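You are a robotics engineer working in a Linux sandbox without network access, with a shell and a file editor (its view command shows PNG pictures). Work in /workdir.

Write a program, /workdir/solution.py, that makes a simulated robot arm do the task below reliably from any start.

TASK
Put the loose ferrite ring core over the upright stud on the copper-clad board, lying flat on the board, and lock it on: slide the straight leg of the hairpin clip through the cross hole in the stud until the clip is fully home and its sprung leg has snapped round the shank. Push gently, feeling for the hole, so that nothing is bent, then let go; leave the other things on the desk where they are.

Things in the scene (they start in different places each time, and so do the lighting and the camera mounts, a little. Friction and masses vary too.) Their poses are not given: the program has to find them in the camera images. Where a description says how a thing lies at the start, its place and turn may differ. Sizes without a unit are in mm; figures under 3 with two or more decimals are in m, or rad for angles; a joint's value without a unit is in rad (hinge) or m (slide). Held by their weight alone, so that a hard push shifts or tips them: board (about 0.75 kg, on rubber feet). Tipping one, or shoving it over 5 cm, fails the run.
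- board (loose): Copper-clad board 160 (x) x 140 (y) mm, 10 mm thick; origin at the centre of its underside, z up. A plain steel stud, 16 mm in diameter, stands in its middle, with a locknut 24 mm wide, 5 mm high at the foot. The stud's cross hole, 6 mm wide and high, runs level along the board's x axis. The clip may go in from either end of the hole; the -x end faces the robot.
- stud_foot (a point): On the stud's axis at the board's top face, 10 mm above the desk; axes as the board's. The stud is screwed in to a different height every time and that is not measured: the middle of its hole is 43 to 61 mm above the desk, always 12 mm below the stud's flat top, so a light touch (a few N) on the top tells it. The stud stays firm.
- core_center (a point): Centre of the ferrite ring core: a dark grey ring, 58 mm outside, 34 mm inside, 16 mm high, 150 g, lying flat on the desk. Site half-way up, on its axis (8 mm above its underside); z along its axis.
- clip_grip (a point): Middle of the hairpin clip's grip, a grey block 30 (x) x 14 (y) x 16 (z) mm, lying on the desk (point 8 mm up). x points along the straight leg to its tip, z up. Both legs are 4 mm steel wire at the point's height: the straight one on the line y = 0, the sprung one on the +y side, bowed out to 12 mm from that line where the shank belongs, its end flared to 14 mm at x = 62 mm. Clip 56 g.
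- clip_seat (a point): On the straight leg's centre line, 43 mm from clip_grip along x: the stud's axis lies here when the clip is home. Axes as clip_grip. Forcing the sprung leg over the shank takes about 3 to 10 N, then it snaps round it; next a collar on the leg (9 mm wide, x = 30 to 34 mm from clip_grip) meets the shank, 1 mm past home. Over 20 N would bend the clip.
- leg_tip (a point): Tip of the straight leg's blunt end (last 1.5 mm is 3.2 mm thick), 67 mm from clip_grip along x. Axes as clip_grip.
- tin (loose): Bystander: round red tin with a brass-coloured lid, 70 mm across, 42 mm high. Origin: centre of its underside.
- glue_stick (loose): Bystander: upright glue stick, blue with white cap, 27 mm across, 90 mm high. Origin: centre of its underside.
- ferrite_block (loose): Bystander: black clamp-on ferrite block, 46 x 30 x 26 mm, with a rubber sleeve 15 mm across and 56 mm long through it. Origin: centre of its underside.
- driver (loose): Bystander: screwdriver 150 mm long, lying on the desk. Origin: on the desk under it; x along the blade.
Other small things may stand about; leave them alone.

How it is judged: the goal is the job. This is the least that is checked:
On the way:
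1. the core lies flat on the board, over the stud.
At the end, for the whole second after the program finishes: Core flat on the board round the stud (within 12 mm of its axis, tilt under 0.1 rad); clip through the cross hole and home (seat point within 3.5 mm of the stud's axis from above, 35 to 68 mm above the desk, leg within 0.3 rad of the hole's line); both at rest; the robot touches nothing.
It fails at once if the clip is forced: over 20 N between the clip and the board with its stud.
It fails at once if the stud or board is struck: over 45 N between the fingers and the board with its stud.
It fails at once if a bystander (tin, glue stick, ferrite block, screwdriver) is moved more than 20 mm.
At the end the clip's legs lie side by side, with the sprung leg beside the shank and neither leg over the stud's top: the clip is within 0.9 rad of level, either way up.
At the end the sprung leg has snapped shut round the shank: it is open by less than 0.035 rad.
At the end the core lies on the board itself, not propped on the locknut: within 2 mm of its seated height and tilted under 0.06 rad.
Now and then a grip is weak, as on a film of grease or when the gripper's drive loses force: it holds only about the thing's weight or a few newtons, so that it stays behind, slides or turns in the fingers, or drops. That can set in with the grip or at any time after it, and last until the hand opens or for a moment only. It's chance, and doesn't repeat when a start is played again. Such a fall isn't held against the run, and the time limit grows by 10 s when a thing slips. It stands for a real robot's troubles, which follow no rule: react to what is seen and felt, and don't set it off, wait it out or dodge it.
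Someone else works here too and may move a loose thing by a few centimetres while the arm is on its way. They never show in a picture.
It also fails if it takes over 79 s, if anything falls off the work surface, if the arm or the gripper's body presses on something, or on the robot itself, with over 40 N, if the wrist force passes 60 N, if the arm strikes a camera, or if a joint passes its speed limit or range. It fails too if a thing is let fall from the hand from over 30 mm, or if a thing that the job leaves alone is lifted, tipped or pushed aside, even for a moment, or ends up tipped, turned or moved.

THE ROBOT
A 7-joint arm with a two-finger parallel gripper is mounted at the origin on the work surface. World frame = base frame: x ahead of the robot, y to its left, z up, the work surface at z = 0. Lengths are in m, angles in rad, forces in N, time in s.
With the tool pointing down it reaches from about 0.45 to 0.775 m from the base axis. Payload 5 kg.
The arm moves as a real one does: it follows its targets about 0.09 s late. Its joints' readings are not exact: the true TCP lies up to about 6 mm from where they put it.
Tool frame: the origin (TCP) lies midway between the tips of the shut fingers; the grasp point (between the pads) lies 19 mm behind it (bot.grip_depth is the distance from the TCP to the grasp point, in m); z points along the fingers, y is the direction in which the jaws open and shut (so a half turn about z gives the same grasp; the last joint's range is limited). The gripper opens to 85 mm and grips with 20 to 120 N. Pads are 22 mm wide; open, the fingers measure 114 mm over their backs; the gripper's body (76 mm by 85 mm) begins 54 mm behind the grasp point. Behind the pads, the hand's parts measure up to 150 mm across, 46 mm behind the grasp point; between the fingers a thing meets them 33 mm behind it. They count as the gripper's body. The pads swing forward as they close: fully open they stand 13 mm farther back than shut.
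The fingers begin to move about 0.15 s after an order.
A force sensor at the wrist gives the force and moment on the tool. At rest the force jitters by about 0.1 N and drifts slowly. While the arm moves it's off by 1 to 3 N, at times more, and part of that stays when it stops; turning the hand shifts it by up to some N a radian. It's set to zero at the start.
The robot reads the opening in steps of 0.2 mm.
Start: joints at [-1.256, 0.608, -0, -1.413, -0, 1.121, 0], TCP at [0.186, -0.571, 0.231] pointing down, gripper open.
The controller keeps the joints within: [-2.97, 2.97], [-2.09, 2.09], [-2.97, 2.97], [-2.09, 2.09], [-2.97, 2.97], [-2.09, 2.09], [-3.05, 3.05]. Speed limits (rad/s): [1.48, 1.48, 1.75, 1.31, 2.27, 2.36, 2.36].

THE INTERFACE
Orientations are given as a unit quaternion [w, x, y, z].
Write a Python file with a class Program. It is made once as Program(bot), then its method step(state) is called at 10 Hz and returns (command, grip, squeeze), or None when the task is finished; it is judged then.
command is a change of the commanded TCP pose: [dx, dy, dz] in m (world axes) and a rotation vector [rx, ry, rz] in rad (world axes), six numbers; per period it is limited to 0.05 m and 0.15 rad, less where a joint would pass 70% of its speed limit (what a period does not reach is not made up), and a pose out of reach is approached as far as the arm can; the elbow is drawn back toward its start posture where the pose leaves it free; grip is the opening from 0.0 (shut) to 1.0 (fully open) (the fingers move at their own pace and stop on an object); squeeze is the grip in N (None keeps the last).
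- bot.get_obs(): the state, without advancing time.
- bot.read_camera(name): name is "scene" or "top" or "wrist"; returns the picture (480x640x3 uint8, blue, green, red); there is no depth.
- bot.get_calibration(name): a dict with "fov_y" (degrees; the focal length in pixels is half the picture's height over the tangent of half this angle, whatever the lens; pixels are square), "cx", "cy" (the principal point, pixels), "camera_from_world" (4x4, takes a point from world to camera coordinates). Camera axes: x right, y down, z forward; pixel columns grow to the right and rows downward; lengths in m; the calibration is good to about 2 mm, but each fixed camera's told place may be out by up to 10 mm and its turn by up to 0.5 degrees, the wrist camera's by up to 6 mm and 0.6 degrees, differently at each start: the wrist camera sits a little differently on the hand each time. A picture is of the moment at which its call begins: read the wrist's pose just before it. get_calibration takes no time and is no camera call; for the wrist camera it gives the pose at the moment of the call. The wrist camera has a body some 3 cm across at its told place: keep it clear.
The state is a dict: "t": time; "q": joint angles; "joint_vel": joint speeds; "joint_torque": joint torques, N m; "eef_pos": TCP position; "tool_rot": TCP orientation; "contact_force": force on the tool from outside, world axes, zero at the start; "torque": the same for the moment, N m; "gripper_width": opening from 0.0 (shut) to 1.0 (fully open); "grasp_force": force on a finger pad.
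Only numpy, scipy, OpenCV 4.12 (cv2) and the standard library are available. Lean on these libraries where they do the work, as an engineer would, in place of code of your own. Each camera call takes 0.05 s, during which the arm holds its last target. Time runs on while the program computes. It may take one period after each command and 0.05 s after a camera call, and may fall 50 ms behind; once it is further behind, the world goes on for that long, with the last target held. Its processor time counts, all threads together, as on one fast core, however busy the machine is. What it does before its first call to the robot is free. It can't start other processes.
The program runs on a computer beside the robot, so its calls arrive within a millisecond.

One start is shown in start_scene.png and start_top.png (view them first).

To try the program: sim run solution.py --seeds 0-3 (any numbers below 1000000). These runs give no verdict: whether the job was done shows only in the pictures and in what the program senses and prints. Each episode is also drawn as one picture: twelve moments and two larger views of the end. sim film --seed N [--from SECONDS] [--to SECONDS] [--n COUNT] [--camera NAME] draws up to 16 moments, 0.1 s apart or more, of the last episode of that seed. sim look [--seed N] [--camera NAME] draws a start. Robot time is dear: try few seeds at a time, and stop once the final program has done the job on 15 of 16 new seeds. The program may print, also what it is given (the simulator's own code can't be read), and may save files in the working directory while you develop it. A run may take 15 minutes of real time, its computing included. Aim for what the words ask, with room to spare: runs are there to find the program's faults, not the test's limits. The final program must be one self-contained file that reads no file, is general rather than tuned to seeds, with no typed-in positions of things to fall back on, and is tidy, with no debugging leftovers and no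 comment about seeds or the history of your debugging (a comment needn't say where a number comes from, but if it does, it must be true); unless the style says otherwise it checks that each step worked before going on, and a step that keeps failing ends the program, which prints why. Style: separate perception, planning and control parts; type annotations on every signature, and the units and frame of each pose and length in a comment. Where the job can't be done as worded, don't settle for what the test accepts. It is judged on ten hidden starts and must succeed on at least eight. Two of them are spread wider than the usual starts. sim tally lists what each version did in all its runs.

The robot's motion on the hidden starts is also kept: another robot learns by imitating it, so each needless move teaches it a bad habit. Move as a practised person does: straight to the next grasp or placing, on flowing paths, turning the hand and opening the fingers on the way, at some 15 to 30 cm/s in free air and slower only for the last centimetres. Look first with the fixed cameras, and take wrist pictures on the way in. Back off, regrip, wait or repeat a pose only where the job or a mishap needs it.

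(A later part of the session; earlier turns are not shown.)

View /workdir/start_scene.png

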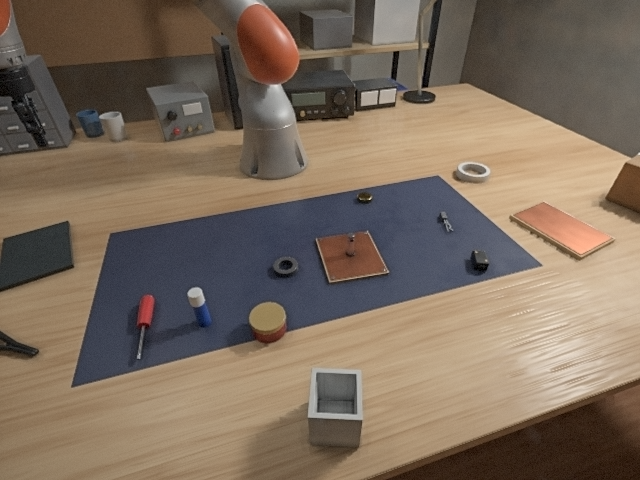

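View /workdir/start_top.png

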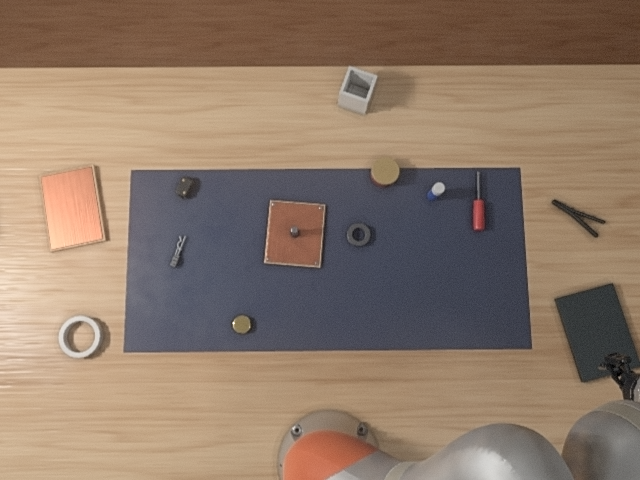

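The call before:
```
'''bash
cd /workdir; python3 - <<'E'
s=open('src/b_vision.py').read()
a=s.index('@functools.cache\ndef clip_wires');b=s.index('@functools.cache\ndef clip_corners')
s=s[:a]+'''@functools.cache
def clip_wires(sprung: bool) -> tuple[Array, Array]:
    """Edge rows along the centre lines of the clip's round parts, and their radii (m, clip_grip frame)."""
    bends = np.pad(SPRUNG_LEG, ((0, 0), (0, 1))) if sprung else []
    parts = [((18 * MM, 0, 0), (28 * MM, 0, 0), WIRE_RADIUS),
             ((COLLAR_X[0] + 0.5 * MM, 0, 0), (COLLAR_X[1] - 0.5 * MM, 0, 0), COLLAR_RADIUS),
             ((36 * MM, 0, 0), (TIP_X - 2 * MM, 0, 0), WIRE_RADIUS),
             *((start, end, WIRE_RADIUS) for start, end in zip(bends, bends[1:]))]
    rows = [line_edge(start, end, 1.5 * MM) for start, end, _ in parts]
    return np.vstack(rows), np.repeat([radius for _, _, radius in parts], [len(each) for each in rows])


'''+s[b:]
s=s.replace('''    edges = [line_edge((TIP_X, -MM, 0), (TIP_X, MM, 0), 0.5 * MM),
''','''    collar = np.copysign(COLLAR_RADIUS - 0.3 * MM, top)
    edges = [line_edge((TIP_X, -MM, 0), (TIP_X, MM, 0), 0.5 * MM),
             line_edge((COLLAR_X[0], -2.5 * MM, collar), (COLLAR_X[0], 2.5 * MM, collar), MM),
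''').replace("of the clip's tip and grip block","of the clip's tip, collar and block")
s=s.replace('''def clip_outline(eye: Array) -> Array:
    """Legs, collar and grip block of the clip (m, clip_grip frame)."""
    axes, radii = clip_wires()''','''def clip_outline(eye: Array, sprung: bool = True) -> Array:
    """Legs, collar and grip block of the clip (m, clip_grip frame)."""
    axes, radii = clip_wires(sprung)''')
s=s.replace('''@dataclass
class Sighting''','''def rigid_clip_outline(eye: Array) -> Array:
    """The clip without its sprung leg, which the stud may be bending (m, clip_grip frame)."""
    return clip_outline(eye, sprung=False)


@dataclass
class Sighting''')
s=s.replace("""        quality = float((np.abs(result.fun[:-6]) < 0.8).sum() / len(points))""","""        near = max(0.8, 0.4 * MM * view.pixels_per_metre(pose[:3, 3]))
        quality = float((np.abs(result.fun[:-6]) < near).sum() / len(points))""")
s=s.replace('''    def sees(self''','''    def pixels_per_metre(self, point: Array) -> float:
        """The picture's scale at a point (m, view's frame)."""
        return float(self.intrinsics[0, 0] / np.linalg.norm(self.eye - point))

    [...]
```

```text
seed 0: ran (26.74 s, 1.99 s of it while the program computed)
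  peaks (forces smoothed over 0.04 s; joint_speed as a share of its limit): {'wrist_N': 11.34, 'joint_speed': 0.33}
  printed:
    id 28308
       2.05 core [ 537.42 -207.95    8.62    0.     -0.     -0.  ] [(0.69, 0.9)]
       2.40 core [ 536.7  -208.52    7.36    0.     -0.      0.  ] [(0.68, 0.82)]
       2.75 core [ 536.42 -209.63    7.48    0.      0.      0.  ] [(0.69, 0.83)]
    PROBE core tips were 1.14 above desk, planned 5.5 desk z 3.84 10.75186538710175
       5.30 in_hand [   0.44   -0.02   -8.06 -180.     -1.64   -0.  ] [(0.58, 0.82)]
       5.65 in_hand [  0.48  -0.02  -7.97 180.    -2.15   0.07] [(0.62, 0.83)]
       6.00 in_hand [  0.47  -0.01  -7.96 180.    -2.09   0.16] [(0.62, 0.86)]
       6.00 board [572.24  41.68   7.64   0.     0.   -25.19] [(0.65, 0.85)]
       6.00 measure_stud 67.0 [(0.73, 0.82)]
       6.35 in_hand [   0.48    0.06   -8.12 -180.     -1.68    0.2 ] [(0.65, 0.83)]
       6.35 board [572.01  43.67   5.28   0.     0.   -25.27] [(0.82, 0.94)]
       6.35 measure_stud 67.3 [(0.75, 0.8)]
       6.70 in_hand [   0.25    0.04   -7.78 -180.     -1.76    0.29] [(0.66, 0.82)]
       6.70 board [571.55  44.09   2.68   0.     0.   -25.48] [(0.91, 1.0)]
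       6.70 measure_stud 68.5 [(0.7, 1.0)]
       6.95 in_hand [   0.54    0.08   -8.2  -180.     -1.31    0.35] [(0.69, 0.8)]
       6.95 board [571.11  43.73   1.71   0.     0.   -25.27] [(0.94, 0.89)]
       6.95 measure_stud None []
      8.40 feel [-0. -0. -1.] went 1.7 of 4.0 3.6
       9.20 board [571.36  43.22   1.49   0.     0.   -25.13] [(0.92, 0.87)]
       9.20 measure_stud 67.8 [(0.81, 0.85)]
       9.20 core [571.2   44.33  18.92   0.     0.   -25.13] [(0.66, 0.71)]
      core on board [-0.61  0.94 17.43] [(0.66, 0.71)] mount [-4.59  3.29 -1.72]
       10.25 clip [512.   289.49   7.29   0.    -0.    23.57] [(0.69, 0.74)]
       10.60 clip [512.58 288.12   7.57   0.    -0.    23.68] [(0.73, 0.74)]
       10.95 clip [513.61 287.67   9.65   0.    -0.    23.57] [(0.77, 0.78)]
       11.10 clip [513.66 287.51   9.56   0.    -0.    23.53] [(0.78, 0.71)]
    PROBE clip tips were 0.34 above desk, planned 3.0 desk z 4.22 6.569582618964939
       12.95 in_hand [   0.8    -0.09   -4.83 -179.99   -2.61   -0.45] [(0.72, 0.63)]
       12.95 held_leg [   1.24   -0.2    -5.   -180.     -0.     -0.48] [(0.67, 0.61)]
    13.2 s: the clip slipped out of the fingers
       13.50 hunt [503.73 273.59   9.78  -2.01  -0.36  16.18] [(0.77, 0.9)]
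       13.50 clip [503.65 273.63   9.68  -2.01  -0.36  16.17] [(0.78, 0.9)]
       15.69 clip [503.54 273.63   9.52  -2.01  -0.36  16.17] [(0.79, 0.89)]
       16.04 clip [504.13 273.38  10.19  -2.01  -0.36  16.39] [(0.77, 0.83)]
    PROBE clip tips were 1.13 above desk, planned 3.0 desk z 4.06 11.365593164525038
       18.29 in_hand [   0.75   -1.01   -5.29 -180.     -0.04   -0.25] [(0.71, 0.76)]
       18.29 held_leg [   0.63   -0.08   -5.   -180.      0.     -0.22] [(0.73, 0.7)]
       18.64 in_hand [  0.82  -0.98  -5.43 180.     0.    -0.33] [(0.69, 0.8)]
       18.64 held_leg [   0.64   -0.03   -5.   -180.      0.     -0.24] [(0.67, 0.77)]
       18.99 in_hand [  0.83  -0.86  -4.93 179.99   1.32  -0.5 ] [(0.67, 0.86)]
       18.99 held_leg [   0.63   -0.04   -5.   -180.      0.     -0.18] [(0.65, 0.72)]
       18.99 board [570.42  42.44  -1.75   0.     0.   -25.12] [(0.9, 1.0)]
       18.99 measure_stud None []
       19.34 in_hand [   0.72    0.11   -5.08 -179.99    0.4    -0.39] [(0.68, 0.92)]
       19.34 held_leg [   0.62    0.03   -5.   -180.      0.     -0.27] [(0.7, 0.85)]
       19.34 board [570.51  43.01  -1.35   0.     0.   -25.22] [(0.94, 1.0)]
       19.34 measure_stud 69.1 [(0.8, 0.7)]
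       19.69 in_hand [  0.63   0.13  -5.08 180.     0.08  -0.4 ] [(0.68, 0.9)]
       19.69 held_leg [   0.59   -0.01   -5.   -180.      0.     -0.21] [(0.71, 0.89)]
       19.69 board [570.69  43.21  -0.88   0.     0.   -25.05] [(0.91, 1.0)]
       19.69 measure_stud 67.0 [(0.87, 0.8)]
       19.94 in_hand [   0.73    0.15   -5.21 -179.99    0.18   -0.47] [(0.67, 0.85)]
       19.94 held_leg [   0.62    0.     -5.   -180.      0.     -0.27] [(0.72, 0.84)]
       19.94 board [570.8   43.36  -0.31   0.     0.   -25.04] [(0.75, 0.98)]
       19.94 measure_stud None []
      20.69 feel [-0. -0. -1.] went 0.7 of 9.0 3.2
       20.79 in_hand [   0.42    0.16   -4.83 -180.     -0.16   -0.42] [(0.65, 0.85)]
       20.79 held_leg [   0.53    0.03   -5.   -180.      0.     -0.29] [(0.67, 0.86)]
       20.79 stud [571.17  42.46  71.85] [(0.79, 0.88)]
       21.34 in_hand [  0.59   0.11  -5.03 180.     0.13  -0.38] [(0.67, 0.85)]
       21.34 held_leg [   0.59   -0.04   -5.   -180.      0.     -0.19] [(0.69, 0.83)]
       21.34 stud [571.4   42.46  71.85] [(0.87, 0.83)]
      22.39 feel [ 0.91 -0.42 -0.  ] went 5.8 of 6.0 None
       23.09 stud [572.16  42.57  71.85] [(0.76, 0.9)]
       23.09 held_leg [   0.55   -0.13   -5.   -180.      0.     -0.15] [(0.68, 0.81)]
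       23.54 stud [572.67  40.64  71.85] [(0.65, 0.97)]
       23.54 held_leg [   0.57   -0.09   -5.01 -180.      0.     -0.39] [(0.65, 0.85)]
       23.99 stud [572.93  40.49  71.85] [(0.65, 0.9)]
       23.99 held_leg [   0.58    0.02   -5.01 -180.      0.     -0.36] [(0.68, 0.89)]
       24.34 stud [572.95  40.47  71.85] [(0.65, 0.95)]
       24.34 held_leg [   0.58    0.02   -5.01 -180.      0.     -0.32] [(0.69, 0.89)]
      24.34 push: F min [-3.76 -1.32 -0.34] max [0.7  3.3  0.48] stud moved [ 2.25 -1.15 -0.  ] depth 24.1 held [   0.58    0.02   -5.01 -180.      0.     -0.32] top 71.8 [66.99 67.29 68.47 67.84 69.06 66.95]
       25.09 stud [573.66  41.16  71.85] [(0.7, 0.72)]
       25.09 threaded_clip [536.13  65.86  48.43   0.08  -7.58 -31.74] [(0.55, 0.67)]
      threaded depth 21.5 [(0.55, 0.67)]
    25.1 s: the clip is not seen to be home
       25.29 board [573.03  41.45   0.81   0.    -0.   -25.17] [(0.85, 0.84)]
       25.29 measure_stud None []
       25.29 stud [572.6   41.25  68.38] [(0.76, 0.88)]
       25.29 threaded_clip [536.58  65.87  48.27   1.33  -9.55 -31.78] [(0.58, 0.66)]
      threaded depth 22.6 [(0.58, 0.66)]
    Done: the core is seated and the clip is home.
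seed 2: ran (23.0 s, 0.35 s of it while the program computed)
  peaks (forces smoothed over 0.04 s; joint_speed as a share of its limit): {'wrist_N': 25.08, 'joint_speed': 0.41}; upsets: ['core was moved 19 mm at 4.1 s']
  printed:
    id 18104
       4.15 core [531.68 286.15   7.69  -0.    -0.    -0.  ] [(0.68, 0.76)]
       4.50 core [531.14 285.59   6.72  -0.    -0.    -0.  ] [(0.7, 0.84)]
       4.85 core [531.44 284.64   6.82  -0.     0.     0.  ] [(0.69, 0.82)]
    PROBE core tips were 0.28 above desk, planned 5.5 desk z 4.03 9.149143856621667
       7.10 in_hand [ -0.19   0.35  -8.17 180.    -1.71   0.01] [(0.59, 0.85)]
       7.45 in_hand [ -0.27   0.39  -7.9  180.    -2.32   0.04] [(0.58, 0.82)]
       7.80 in_hand [ -0.12   0.37  -8.21 180.    -2.27   0.09] [(0.57, 0.82)]
       7.80 board [538.65  42.01   0.78   0.    -0.   -21.96] [(0.86, 0.84)]
       7.80 measure_stud None []
       8.15 in_hand [  -0.17    0.31   -8.43 -180.     -1.45    0.09] [(0.59, 0.79)]
       8.15 board [539.09  42.16  -0.12   0.     0.   -21.81] [(0.9, 0.84)]
       8.15 measure_stud 62.8 [(0.62, 0.7)]
       8.50 in_hand [  -0.35    0.3    -8.12 -180.     -1.86    0.08] [(0.6, 0.78)]
       8.50 board [539.56  42.69  -1.43   0.    -0.   -21.68] [(0.89, 0.91)]
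       8.50 measure_stud 63.1 [(0.73, 0.65)]
       8.75 in_hand [  -0.32    0.25   -8.21 -180.     -1.61    0.09] [(0.59, 0.78)]
       8.75 board [539.96  43.74  -1.34   0.    -0.   -21.74] [(0.9, 1.0)]
       8.75 measure_stud None []
      10.40 feel [-0. -0. -1.] went 2.4 of 4.0 10.4
       11.20 board [540.58  44.25   0.72   0.     0.   -21.7 ] [(0.85, 0.99)]
       11.20 measure_stud 66.9 [(0.8, 1.0)]
       11.20 core [540.25  43.73  18.63   0.     0.   -21.7 ] [(0.65, 0.7)]
      core on board [-0.11 -0.6  17.91] [(0.65, 0.7)] mount [-5.87  1.96  0.23]
       11.75 clip [ 534.43 -108.24   10.04   -0.     -0.      2.18] [(0.72, 0.84)]
       12.10 clip [ 534.8  -107.71    8.79   -0.     -0.      1.96] [(0.77, 0.87)]
       12.45 clip [ 535.12 -106.73    7.87   -0.     -0.      1.61] [(0.79, 0.81)]
       12.60 clip [ 535.47 -106.74    8.47   -0.     -0.      1.9 ] [(0.73, 0.82)]
    PROBE clip tips were -0.32 above desk, planned 3.0 desk z 3.79 25.672608907391805
       14.45 in_hand [  0.48   0.33  -6.07 180.     0.49  -0.25] [(0.75, 0.84)]
       14.45 held_leg [  -0.28    0.2    -5.   -180.      0.      0.05] [(0.72, 0.85)]
       14.80 in_hand [  0.46  -0.74  -6.07 180.     0.45  -0.12] [(0.71, 0.86)]
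       14.80 held_leg [  -0.24    0.28   -5.   -180.      0.     -0.01] [(0.67, 0.79)]
       14.80 board [542.61  46.04   0.44   0.     0.   -21.94] [(0.83, 0.98)]
       14.80 measure_stud 66.9 [(0.83, 0.78)]
       15.15 in_hand [   0.61    0.31   -4.61 -180.      2.92   -0.13] [(0.68, 0.69)]
       15.15 held_leg [  -0.23    0.22   -5.   -180.      0.      0.1 ] [(0.7, 0.77)]
       15.15 board [541.46  46.41  -0.82   0.     0.   -21.91] [(0.89, 0.86)]
       15.15 measure_stud 68.5 [(0.79, 0.7)]
       15.50 in_hand [   0.26   -0.77   -5.55 -180.      0.91    0.01] [(0.72, 0.75)]
       15.50 held_leg [  -0.07    0.21   -5.   -180.      0.      0.15] [(0.75, 0.9)]
       15.50 board [540.14  45.01  -1.56   0.     0.   -21.79] [(0.89, 0.87)]
       15.50 measure_stud 68.5 [(0.85, 0.82)]
       15.85 in_hand [   0.12   -0.71   -5.3  -180.      0.64    0.06] [(0.66, 0.78)]
       15.85 held_leg [  -0.09    0.14   -5.   -180.      0.      0.29] [(0.67, 0.83)]
       15.85 board [539.96  43.8   -1.36   0.     0.   -21.7 ] [(0.89, 0.93)]
       15.85 measure_stud None []
       16.00 in_hand [   0.25   -0.64   -5.44 -180.      1.21   -0.12] [(0.68, 0.82)]
       16.00 held_leg [  -0.07    0.23   -5.   -180.      0.      0.15] [(0.66, 0.89)]
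       16.00 board [540.25  43.62  -1.14   0.     0.   -21.62] [(0.83, 0.97)]
       16.00 measure_stud None []
      17.25 feel [-0. -0. -1.] went 4.3 of 9.0 2.6
       17.35 in_hand [   0.16   -1.17   -5.46 -180.      0.      1.34] [(0.7, 0.71)]
       17.35 held_leg [  -0.06    0.24   -5.   -180.      0.      0.14] [(0.68, 0.88)]
       17.35 stud [540.88  44.43  66.6 ] [(0.89, 0.98)]
       17.90 in_hand [   0.59   -0.7    -6.02 -180.      0.87   -0.02] [(0.7, 0.74)]
       17.90 held_leg [  -0.1     0.08   -5.01 -180.      0.      0.35] [(0.67, 0.85)]
       17.90 stud [541.2   44.27  66.6 ] [(0.92, 0.95)]
      18.95 feel [ 0.93 -0.37 -0.  ] went 5.8 of 6.0 None
       19.65 stud [541.37  44.5   66.6 ] [(0.78, 0.93)]
       19.65 held_leg [  -0.14    0.16   -5.01 -180.      0.      0.22] [(0.68, 0.88)]
       20.10 stud [541.89  43.46  66.6 ] [(0.75, 0.82)]
       20.10 held_leg [  -0.18    0.23   -5.01 -180.      0.     -0.01] [(0.67, 0.83)]
       20.55 stud [541.61  43.64  66.6 ] [(0.76, 0.93)]
       20.55 held_leg [  -0.1     0.19   -5.01 -180.      0.      0.07] [(0.65, 0.92)]
       20.80 stud [541.63  43.71  66.6 ] [(0.73, 0.95)]
       20.80 held_leg [  -0.14    0.24   -5.01 -180.      0.      0.01] [(0.7, 0.84)]
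      20.80 push: F min [-3.92 -0.84 -0.2 ] max [0.65 3.1  0.42] stud moved [ 0.61 -0.35 -0.  ] depth 24.2 held [  -0.14    0.24   -5.01 -180.      0.      0.01] top 66.6 [62.78 63.12 66.93 66.87 68.49 68.49]
       21.55 stud [541.52  43.39  66.6 ] [(0.72, 0.83)]
       21.55 threaded_clip [502.71  62.94  47.22   0.65  -8.82 -25.09] [(0.58, 0.65)]
      threaded depth 22.8 [(0.58, 0.65)]
    Done: the core is seated and the clip is home.
seed 3: ran (45.89 s, 3.49 s of it while the program computed)
  peaks (forces smoothed over 0.04 s; joint_speed as a share of its limit): {'wrist_N': 15.27, 'joint_speed': 0.38}; upsets: ['core was moved 25 mm at 1.6 s']
  printed:
    id 61609
       2.13 core [ 501.52 -197.02    7.41    0.      0.      0.  ] [(0.64, 0.89)]
       2.48 core [ 500.75 -197.98    6.41    0.      0.      0.  ] [(0.69, 0.84)]
       2.83 core [ 500.53 -198.94    6.61    0.      0.      0.  ] [(0.69, 0.76)]
    PROBE core tips were 0.53 above desk, planned 5.5 desk z 3.58 13.488445687486994
       5.18 in_hand [   0.91    0.09   -8.84 -180.     -1.56    0.03] [(0.58, 0.86)]
       5.53 in_hand [   0.83    0.14   -8.73 -180.     -1.73    0.04] [(0.63, 0.9)]
       5.88 in_hand [   0.82    0.1    -8.69 -180.     -1.71    0.04] [(0.6, 0.88)]
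       5.88 board [565.88  83.74   2.96   0.     0.     3.86] [(0.86, 0.99)]
       5.88 measure_stud None []
       6.23 in_hand [   0.74    0.17   -8.58 -180.     -1.74    0.1 ] [(0.6, 0.86)]
       6.23 board [565.5   83.99   2.81   0.    -0.     3.75] [(0.77, 0.81)]
       6.23 measure_stud 57.5 [(0.78, 0.8)]
       6.58 in_hand [   0.72    0.2    -8.52 -180.     -1.84    0.16] [(0.59, 0.85)]
       6.58 board [564.61  84.2    1.59   0.     0.     3.63] [(0.91, 0.86)]
       6.58 measure_stud 53.9 [(0.85, 0.88)]
       6.93 in_hand [   0.88    0.15   -8.66 -180.     -1.34    0.21] [(0.63, 0.82)]
       6.93 board [564.47  83.5    0.23   0.     0.     3.8 ] [(0.94, 0.99)]
       6.93 measure_stud None []
      8.28 feel [-0. -0. -1.] went 1.2 of 4.0 9.1
       9.08 board [564.77  83.58   0.72   0.     0.     3.81] [(0.92, 0.98)]
       9.08 measure_stud 55.4 [(0.55, 0.83)]
       9.08 core [563.99  84.44  17.5    0.     0.     3.81] [(0.68, 0.76)]
      core on board [-0.73  0.91 16.78] [(0.68, 0.76)] mount [-1.13  1.41 -2.72]
       9.53 clip [499.5  242.07   7.51   0.     0.    -0.28] [(0.66, 0.6)]
       9.88 clip [500.57 240.01   9.53   0.     0.    -2.07] [(0.68, 0.64)]
       10.23 clip [500.26 239.68   7.81   0.    -0.    -2.25] [(0.77, 0.71)]
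       10.38 clip [500.72 239.6    8.76   0.     0.    -2.2 ] [(0.75, 0.65)]
    PROBE clip tips were -0.14 above desk, planned 3.0 desk z 3.91 16.745410525879336
       12.23 in_hand [  1.16   0.26  -6.01 180.     1.23  -0.24] [(0.69, 0.81)]
       12.23 held_leg [  0.46  -0.76  -5.   180.     0.    -0.1 ] [(0.66, 0.78)]
       12.58 in_hand [  1.11   0.24  -5.91 180.     1.11  -0.23] [(0.68, 0.92)]
       12.58 held_leg [   0.46    0.76   -5.   -180.      0.     -1.62] [(0.64, 0.76)]
       12.58 board [564.82  83.52   0.73   0.     0.     4.02] [(0.8, 1.0)]
       12.58 measure_stud None []
       12.99 in_hand [   1.1     0.87   -6.65 -179.91   -3.46   -1.45] [(0.66, 0.7)]
       12.99 held_leg [   0.55    0.24   -5.   -180.      0.     -0.09] [(0.6, 0.92)]
       12.99 board [564.08  82.87  -1.01   0.     0.     3.84] [(0.92, 0.79)]
       12.99 measure_stud 55.4 [(0.82, 0.95)]
       13.34 in_hand [  1.23   0.24  -4.9  180.     2.98  -0.29] [(0.64, 0.9)]
       13.34 held_leg [   0.5     0.19   -5.   -180.      0.     -0.06] [(0.61, 0.9)]
       13.34 board [564.55  83.13  -0.94   0.     0.     3.8 ] [(0.91, 0.98)]
       13.34 measure_stud None []
       13.69 in_hand [  0.93   0.27  -5.63 180.     0.4   -0.31] [(0.62, 0.93)]
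       13.69 held_leg [   0.57    0.22   -5.   -180.      0.     -0.15] [(0.58, 0.91)]
       13.69 board [564.51  83.1   -0.7    0.     0.     3.89] [(0.91, 0.97)]
       13.69 measure_stud None []
      14.54 feel [-0. -0. -1.] went 1.9 of 9.0 2.1
       14.64 in_hand [  0.89   0.25  -5.58 180.     0.17  -0.26] [(0.65, 0.89)]
       14.64 held_leg [   0.56    0.14   -5.   -180.     -0.     -0.06] [(0.62, 0.91)]
       14.64 stud [565.49  83.45  57.78] [(0.94, 1.0)]
       15.19 in_hand [  1.1    0.22  -5.82 180.     0.57  -0.26] [(0.66, 0.89)]
       15.19 held_leg [   0.57    0.1    -5.   -180.     -0.     -0.01] [(0.64, 0.89)]
       15.19 stud [565.77  83.3   57.78] [(0.92, 0.9)]
      16.24 feel [ 1.    0.07 -0.  ] went 5.8 of 6.0 None
       16.94 stud [566.06  83.42  57.78] [(0.79, 0.85)]
       16.94 held_leg [   0.57    0.11   -5.   -180.     -0.     -0.06] [(0.65, 0.9)]
       17.39 stud [569.15  82.87  57.78] [(0.81, 0.97)]
       17.39 held_leg [   0.52    0.2    -5.   -180.     -0.     -0.22] [(0.59, 0.86)]
       17.84 stud [576.97  83.38  57.78] [(0.8, 0.92)]
       17.84 held_leg [   0.54    0.21   -5.   -180.     -0.     -0.18] [(0.57, 0.87)]
       18.29 stud [584.45  83.91  57.78] [(0.8, 0.95)]
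       18.29 held_leg [   0.53    0.2    -5.   -180.     -0.     -0.19] [(0.56, 0.87)]
       18.74 stud [592.14  84.39  57.78] [(0.8, 0.95)]
       18.74 held_leg [   0.51    0.2    -5.   -180.     -0.     -0.19] [(0.55, 0.88)]
    19.7 s: the clip will not go in
      21.69 feel [ 0.  0. -1.] went 0.7 of 1.5 None
       22.69 board None [(0.63, 0.71), (0.65, 1.0), (0.58, 0.64), (0.64, 0.96)]
       22.69 hunt [499.6  239.79   9.01  -2.71   0.12  -1.63] [(0.74, 0.69)]
       22.69 clip [499.43 239.88   8.36  -2.71   0.12  -1.74] [(0.76, 0.73)]
       24.39 clip [499.6  239.81   8.79  -2.71   0.12  -1.68] [(0.76, 0.67)]
    PROBE clip tips were -0.11 above desk, planned 3.0 desk z 3.90 15.600039201286645
       26.24 in_hand [  1.22   0.31  -6.23 179.99   1.85  -0.37] [(0.68, 0.79)]
       26.24 held_leg [   0.29   -0.68   -5.   -180.     -0.     -0.21] [(0.65, 0.73)]
       26.59 in_hand [  1.15   0.27  -6.22 179.99   1.28  -0.32] [(0.65, 0.9)]
       26.59 held_leg [   0.28   -0.8    -5.   -180.     -0.     -0.1 ] [(0.63, 0.88)]
       26.59 board None [(0.66, 0.7), (0.69, 1.0), (0.6, 0.64), (0.66, 0.96)]
       27.00 in_hand [  1.09   0.28  -6.16 180.     0.89  -0.32] [(0.66, 0.94)]
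       27.00 held_leg [   0.28    0.27   -5.   -180.     -0.     -0.15] [(0.6, 0.95)]
       27.00 board [590.62  82.3   -3.23   0.     0.     3.22] [(0.85, 1.0)]
       27.00 measure_stud 55.0 [(0.88, 1.0)]
       27.35 in_hand [  1.     0.28  -5.8  180.     0.53  -0.31] [(0.65, 0.94)]
       27.35 held_leg [   0.54    0.21   -5.   -180.     -0.     -0.09] [(0.64, 0.9)]
       27.35 board [591.74  83.92  -0.86   0.     0.     2.98] [(0.86, 0.98)]
       27.35 measure_stud None []
       27.60 in_hand [  1.14   0.32  -4.83 180.     2.81  -0.43] [(0.61, 0.87)]
       27.60 held_leg [   0.49    0.24   -5.   -180.     -0.     -0.17] [(0.59, 0.91)]
       27.60 board [591.54  84.08  -0.69   0.     0.     3.07] [(0.91, 0.99)]
       27.60 measure_stud None []
      29.65 feel [-0. -0. -1.] went 8.5 of 9.0 None
       29.65 in_hand [  1.33   0.14  -4.55 179.98   7.81  -0.11] [(0.67, 0.88)]
    29.6 s: the clip has slid or turned in the fingers
      31.70 feel [ 0.  0. -1.] went 1.0 of 1.5 None
       32.70 hunt [501.89 239.49  10.03  -0.86  -0.5   -1.61] [(0.77, 0.73)]
       32.70 clip [501.46 239.61   8.47  -0.86  -0.5   -1.74] [(0.76, 0.69)]
       34.94 clip [501.65 239.77   9.23  -0.86  -0.5   -1.94] [(0.76, 0.67)]
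    PROBE clip tips were 0.28 above desk, planned 3.0 desk z 3.95 10.11267752062361
       36.89 in_hand [  1.16   0.3   -5.61 180.     1.71  -0.3 ] [(0.7, 0.78)]
       36.89 held_leg [  0.53  -0.71  -5.   180.     0.    -0.17] [(0.68, 0.76)]
       37.24 in_hand [  1.09   0.25  -5.47 179.99   1.64  -0.24] [(0.68, 0.89)]
       37.24 held_leg [   0.57   -0.83   -5.   -180.      0.     -0.06] [(0.66, 0.87)]
       37.59 in_hand [  1.     0.26  -5.68 180.     0.49  -0.24] [(0.68, 0.94)]
       37.59 held_leg [   0.58    0.2    -5.   -180.      0.     -0.09] [(0.65, 0.93)]
       37.59 board [590.58  82.24  -3.29   0.     0.     3.17] [(0.92, 1.0)]
       37.59 measure_stud 54.9 [(0.87, 1.0)]
       37.94 in_hand [  0.97   0.24  -5.79 180.     0.03  -0.24] [(0.65, 0.9)]
       37.94 held_leg [   0.8     0.17   -5.   -180.      0.     -0.07] [(0.67, 0.91)]
       37.94 board [591.75  84.05  -0.83   0.     0.     3.01] [(0.86, 0.98)]
       37.94 measure_stud None []
       38.29 in_hand [  0.89   0.27  -5.63 180.     0.18  -0.31] [(0.62, 0.88)]
       38.29 held_leg [   0.62    0.18   -5.   -180.      0.     -0.12] [(0.61, 0.9)]
       38.29 board [591.79  84.07  -0.44   0.     0.     3.1 ] [(0.92, 0.98)]
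       38.29 measure_stud None []
      39.04 feel [-0. -0. -1.] went 1.3 of 9.0 2.2
       39.14 in_hand [  0.9    0.24  -5.65 180.     0.31  -0.27] [(0.66, 0.88)]
       39.14 held_leg [   0.53    0.15   -5.   -180.      0.     -0.11] [(0.64, 0.9)]
       39.14 stud [592.65  84.39  58.46] [(0.95, 1.0)]
       39.69 in_hand [  1.14   0.24  -5.61 180.     1.31  -0.33] [(0.67, 0.87)]
       39.69 held_leg [   0.66    0.12   -5.   -180.      0.     -0.06] [(0.64, 0.84)]
       39.69 stud [592.9   84.2   58.46] [(0.91, 0.88)]
      40.74 feel [ 1.    0.05 -0.  ] went 5.8 of 6.0 None
       41.44 stud [593.39  84.35  58.46] [(0.77, 0.85)]
       41.44 held_leg [   0.51    0.01   -5.   -180.      0.      0.08] [(0.65, 0.87)]
       41.89 stud [596.14  83.66  58.46] [(0.77, 1.0)]
       41.89 held_leg [   0.6     0.17   -5.   -180.      0.     -0.22] [(0.56, 0.83)]
       42.34 stud [604.02  83.96  58.46] [(0.78, 0.93)]
       42.34 held_leg [   0.56    0.19   -5.01 -180.      0.     -0.22] [(0.58, 0.83)]
       42.79 stud [611.32  84.37  58.46] [(0.77, 0.87)]
       42.79 held_leg [   0.71    0.19   -5.01 -180.      0.     -0.23] [(0.56, 0.78)]
       43.24 stud [613.08  84.5   58.46] [(0.77, 0.8)]
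       43.24 held_leg [   0.65    0.22   -5.01 -180.      0.     -0.22] [(0.59, 0.85)]
       43.69 stud [612.59  84.71  58.46] [(0.73, 0.7)]
       43.69 held_leg [   0.57    0.17   -5.01 -180.      0.     -0.12] [(0.61, 0.84)]
      43.69 push: F min [-3.56 -1.03 -0.79] max [1.93 2.55 0.82] stud moved [19.69 -0.55 -0.  ] depth 24.3 held [   0.57    0.17   -5.01 -180.      0.     -0.12] top 58.5 [57.48 53.86 55.36 55.38 54.99 54.94]
       44.44 stud [611.73  84.86  58.46] [(0.76, 0.75)]
       44.44 threaded_clip [568.61  86.62  39.43  -0.    -7.37  -0.11] [(0.65, 0.59)]
      threaded depth 23.4 [(0.65, 0.59)]
    Done: the core is seated and the clip is home.
seed 0 drawn, picture: /workdir/pics/film_36_0.png
seed 2 drawn, picture: /workdir/pics/film_36_2.png
seed 3 drawn, picture: /workdir/pics/film_36_3.png
3 run
```

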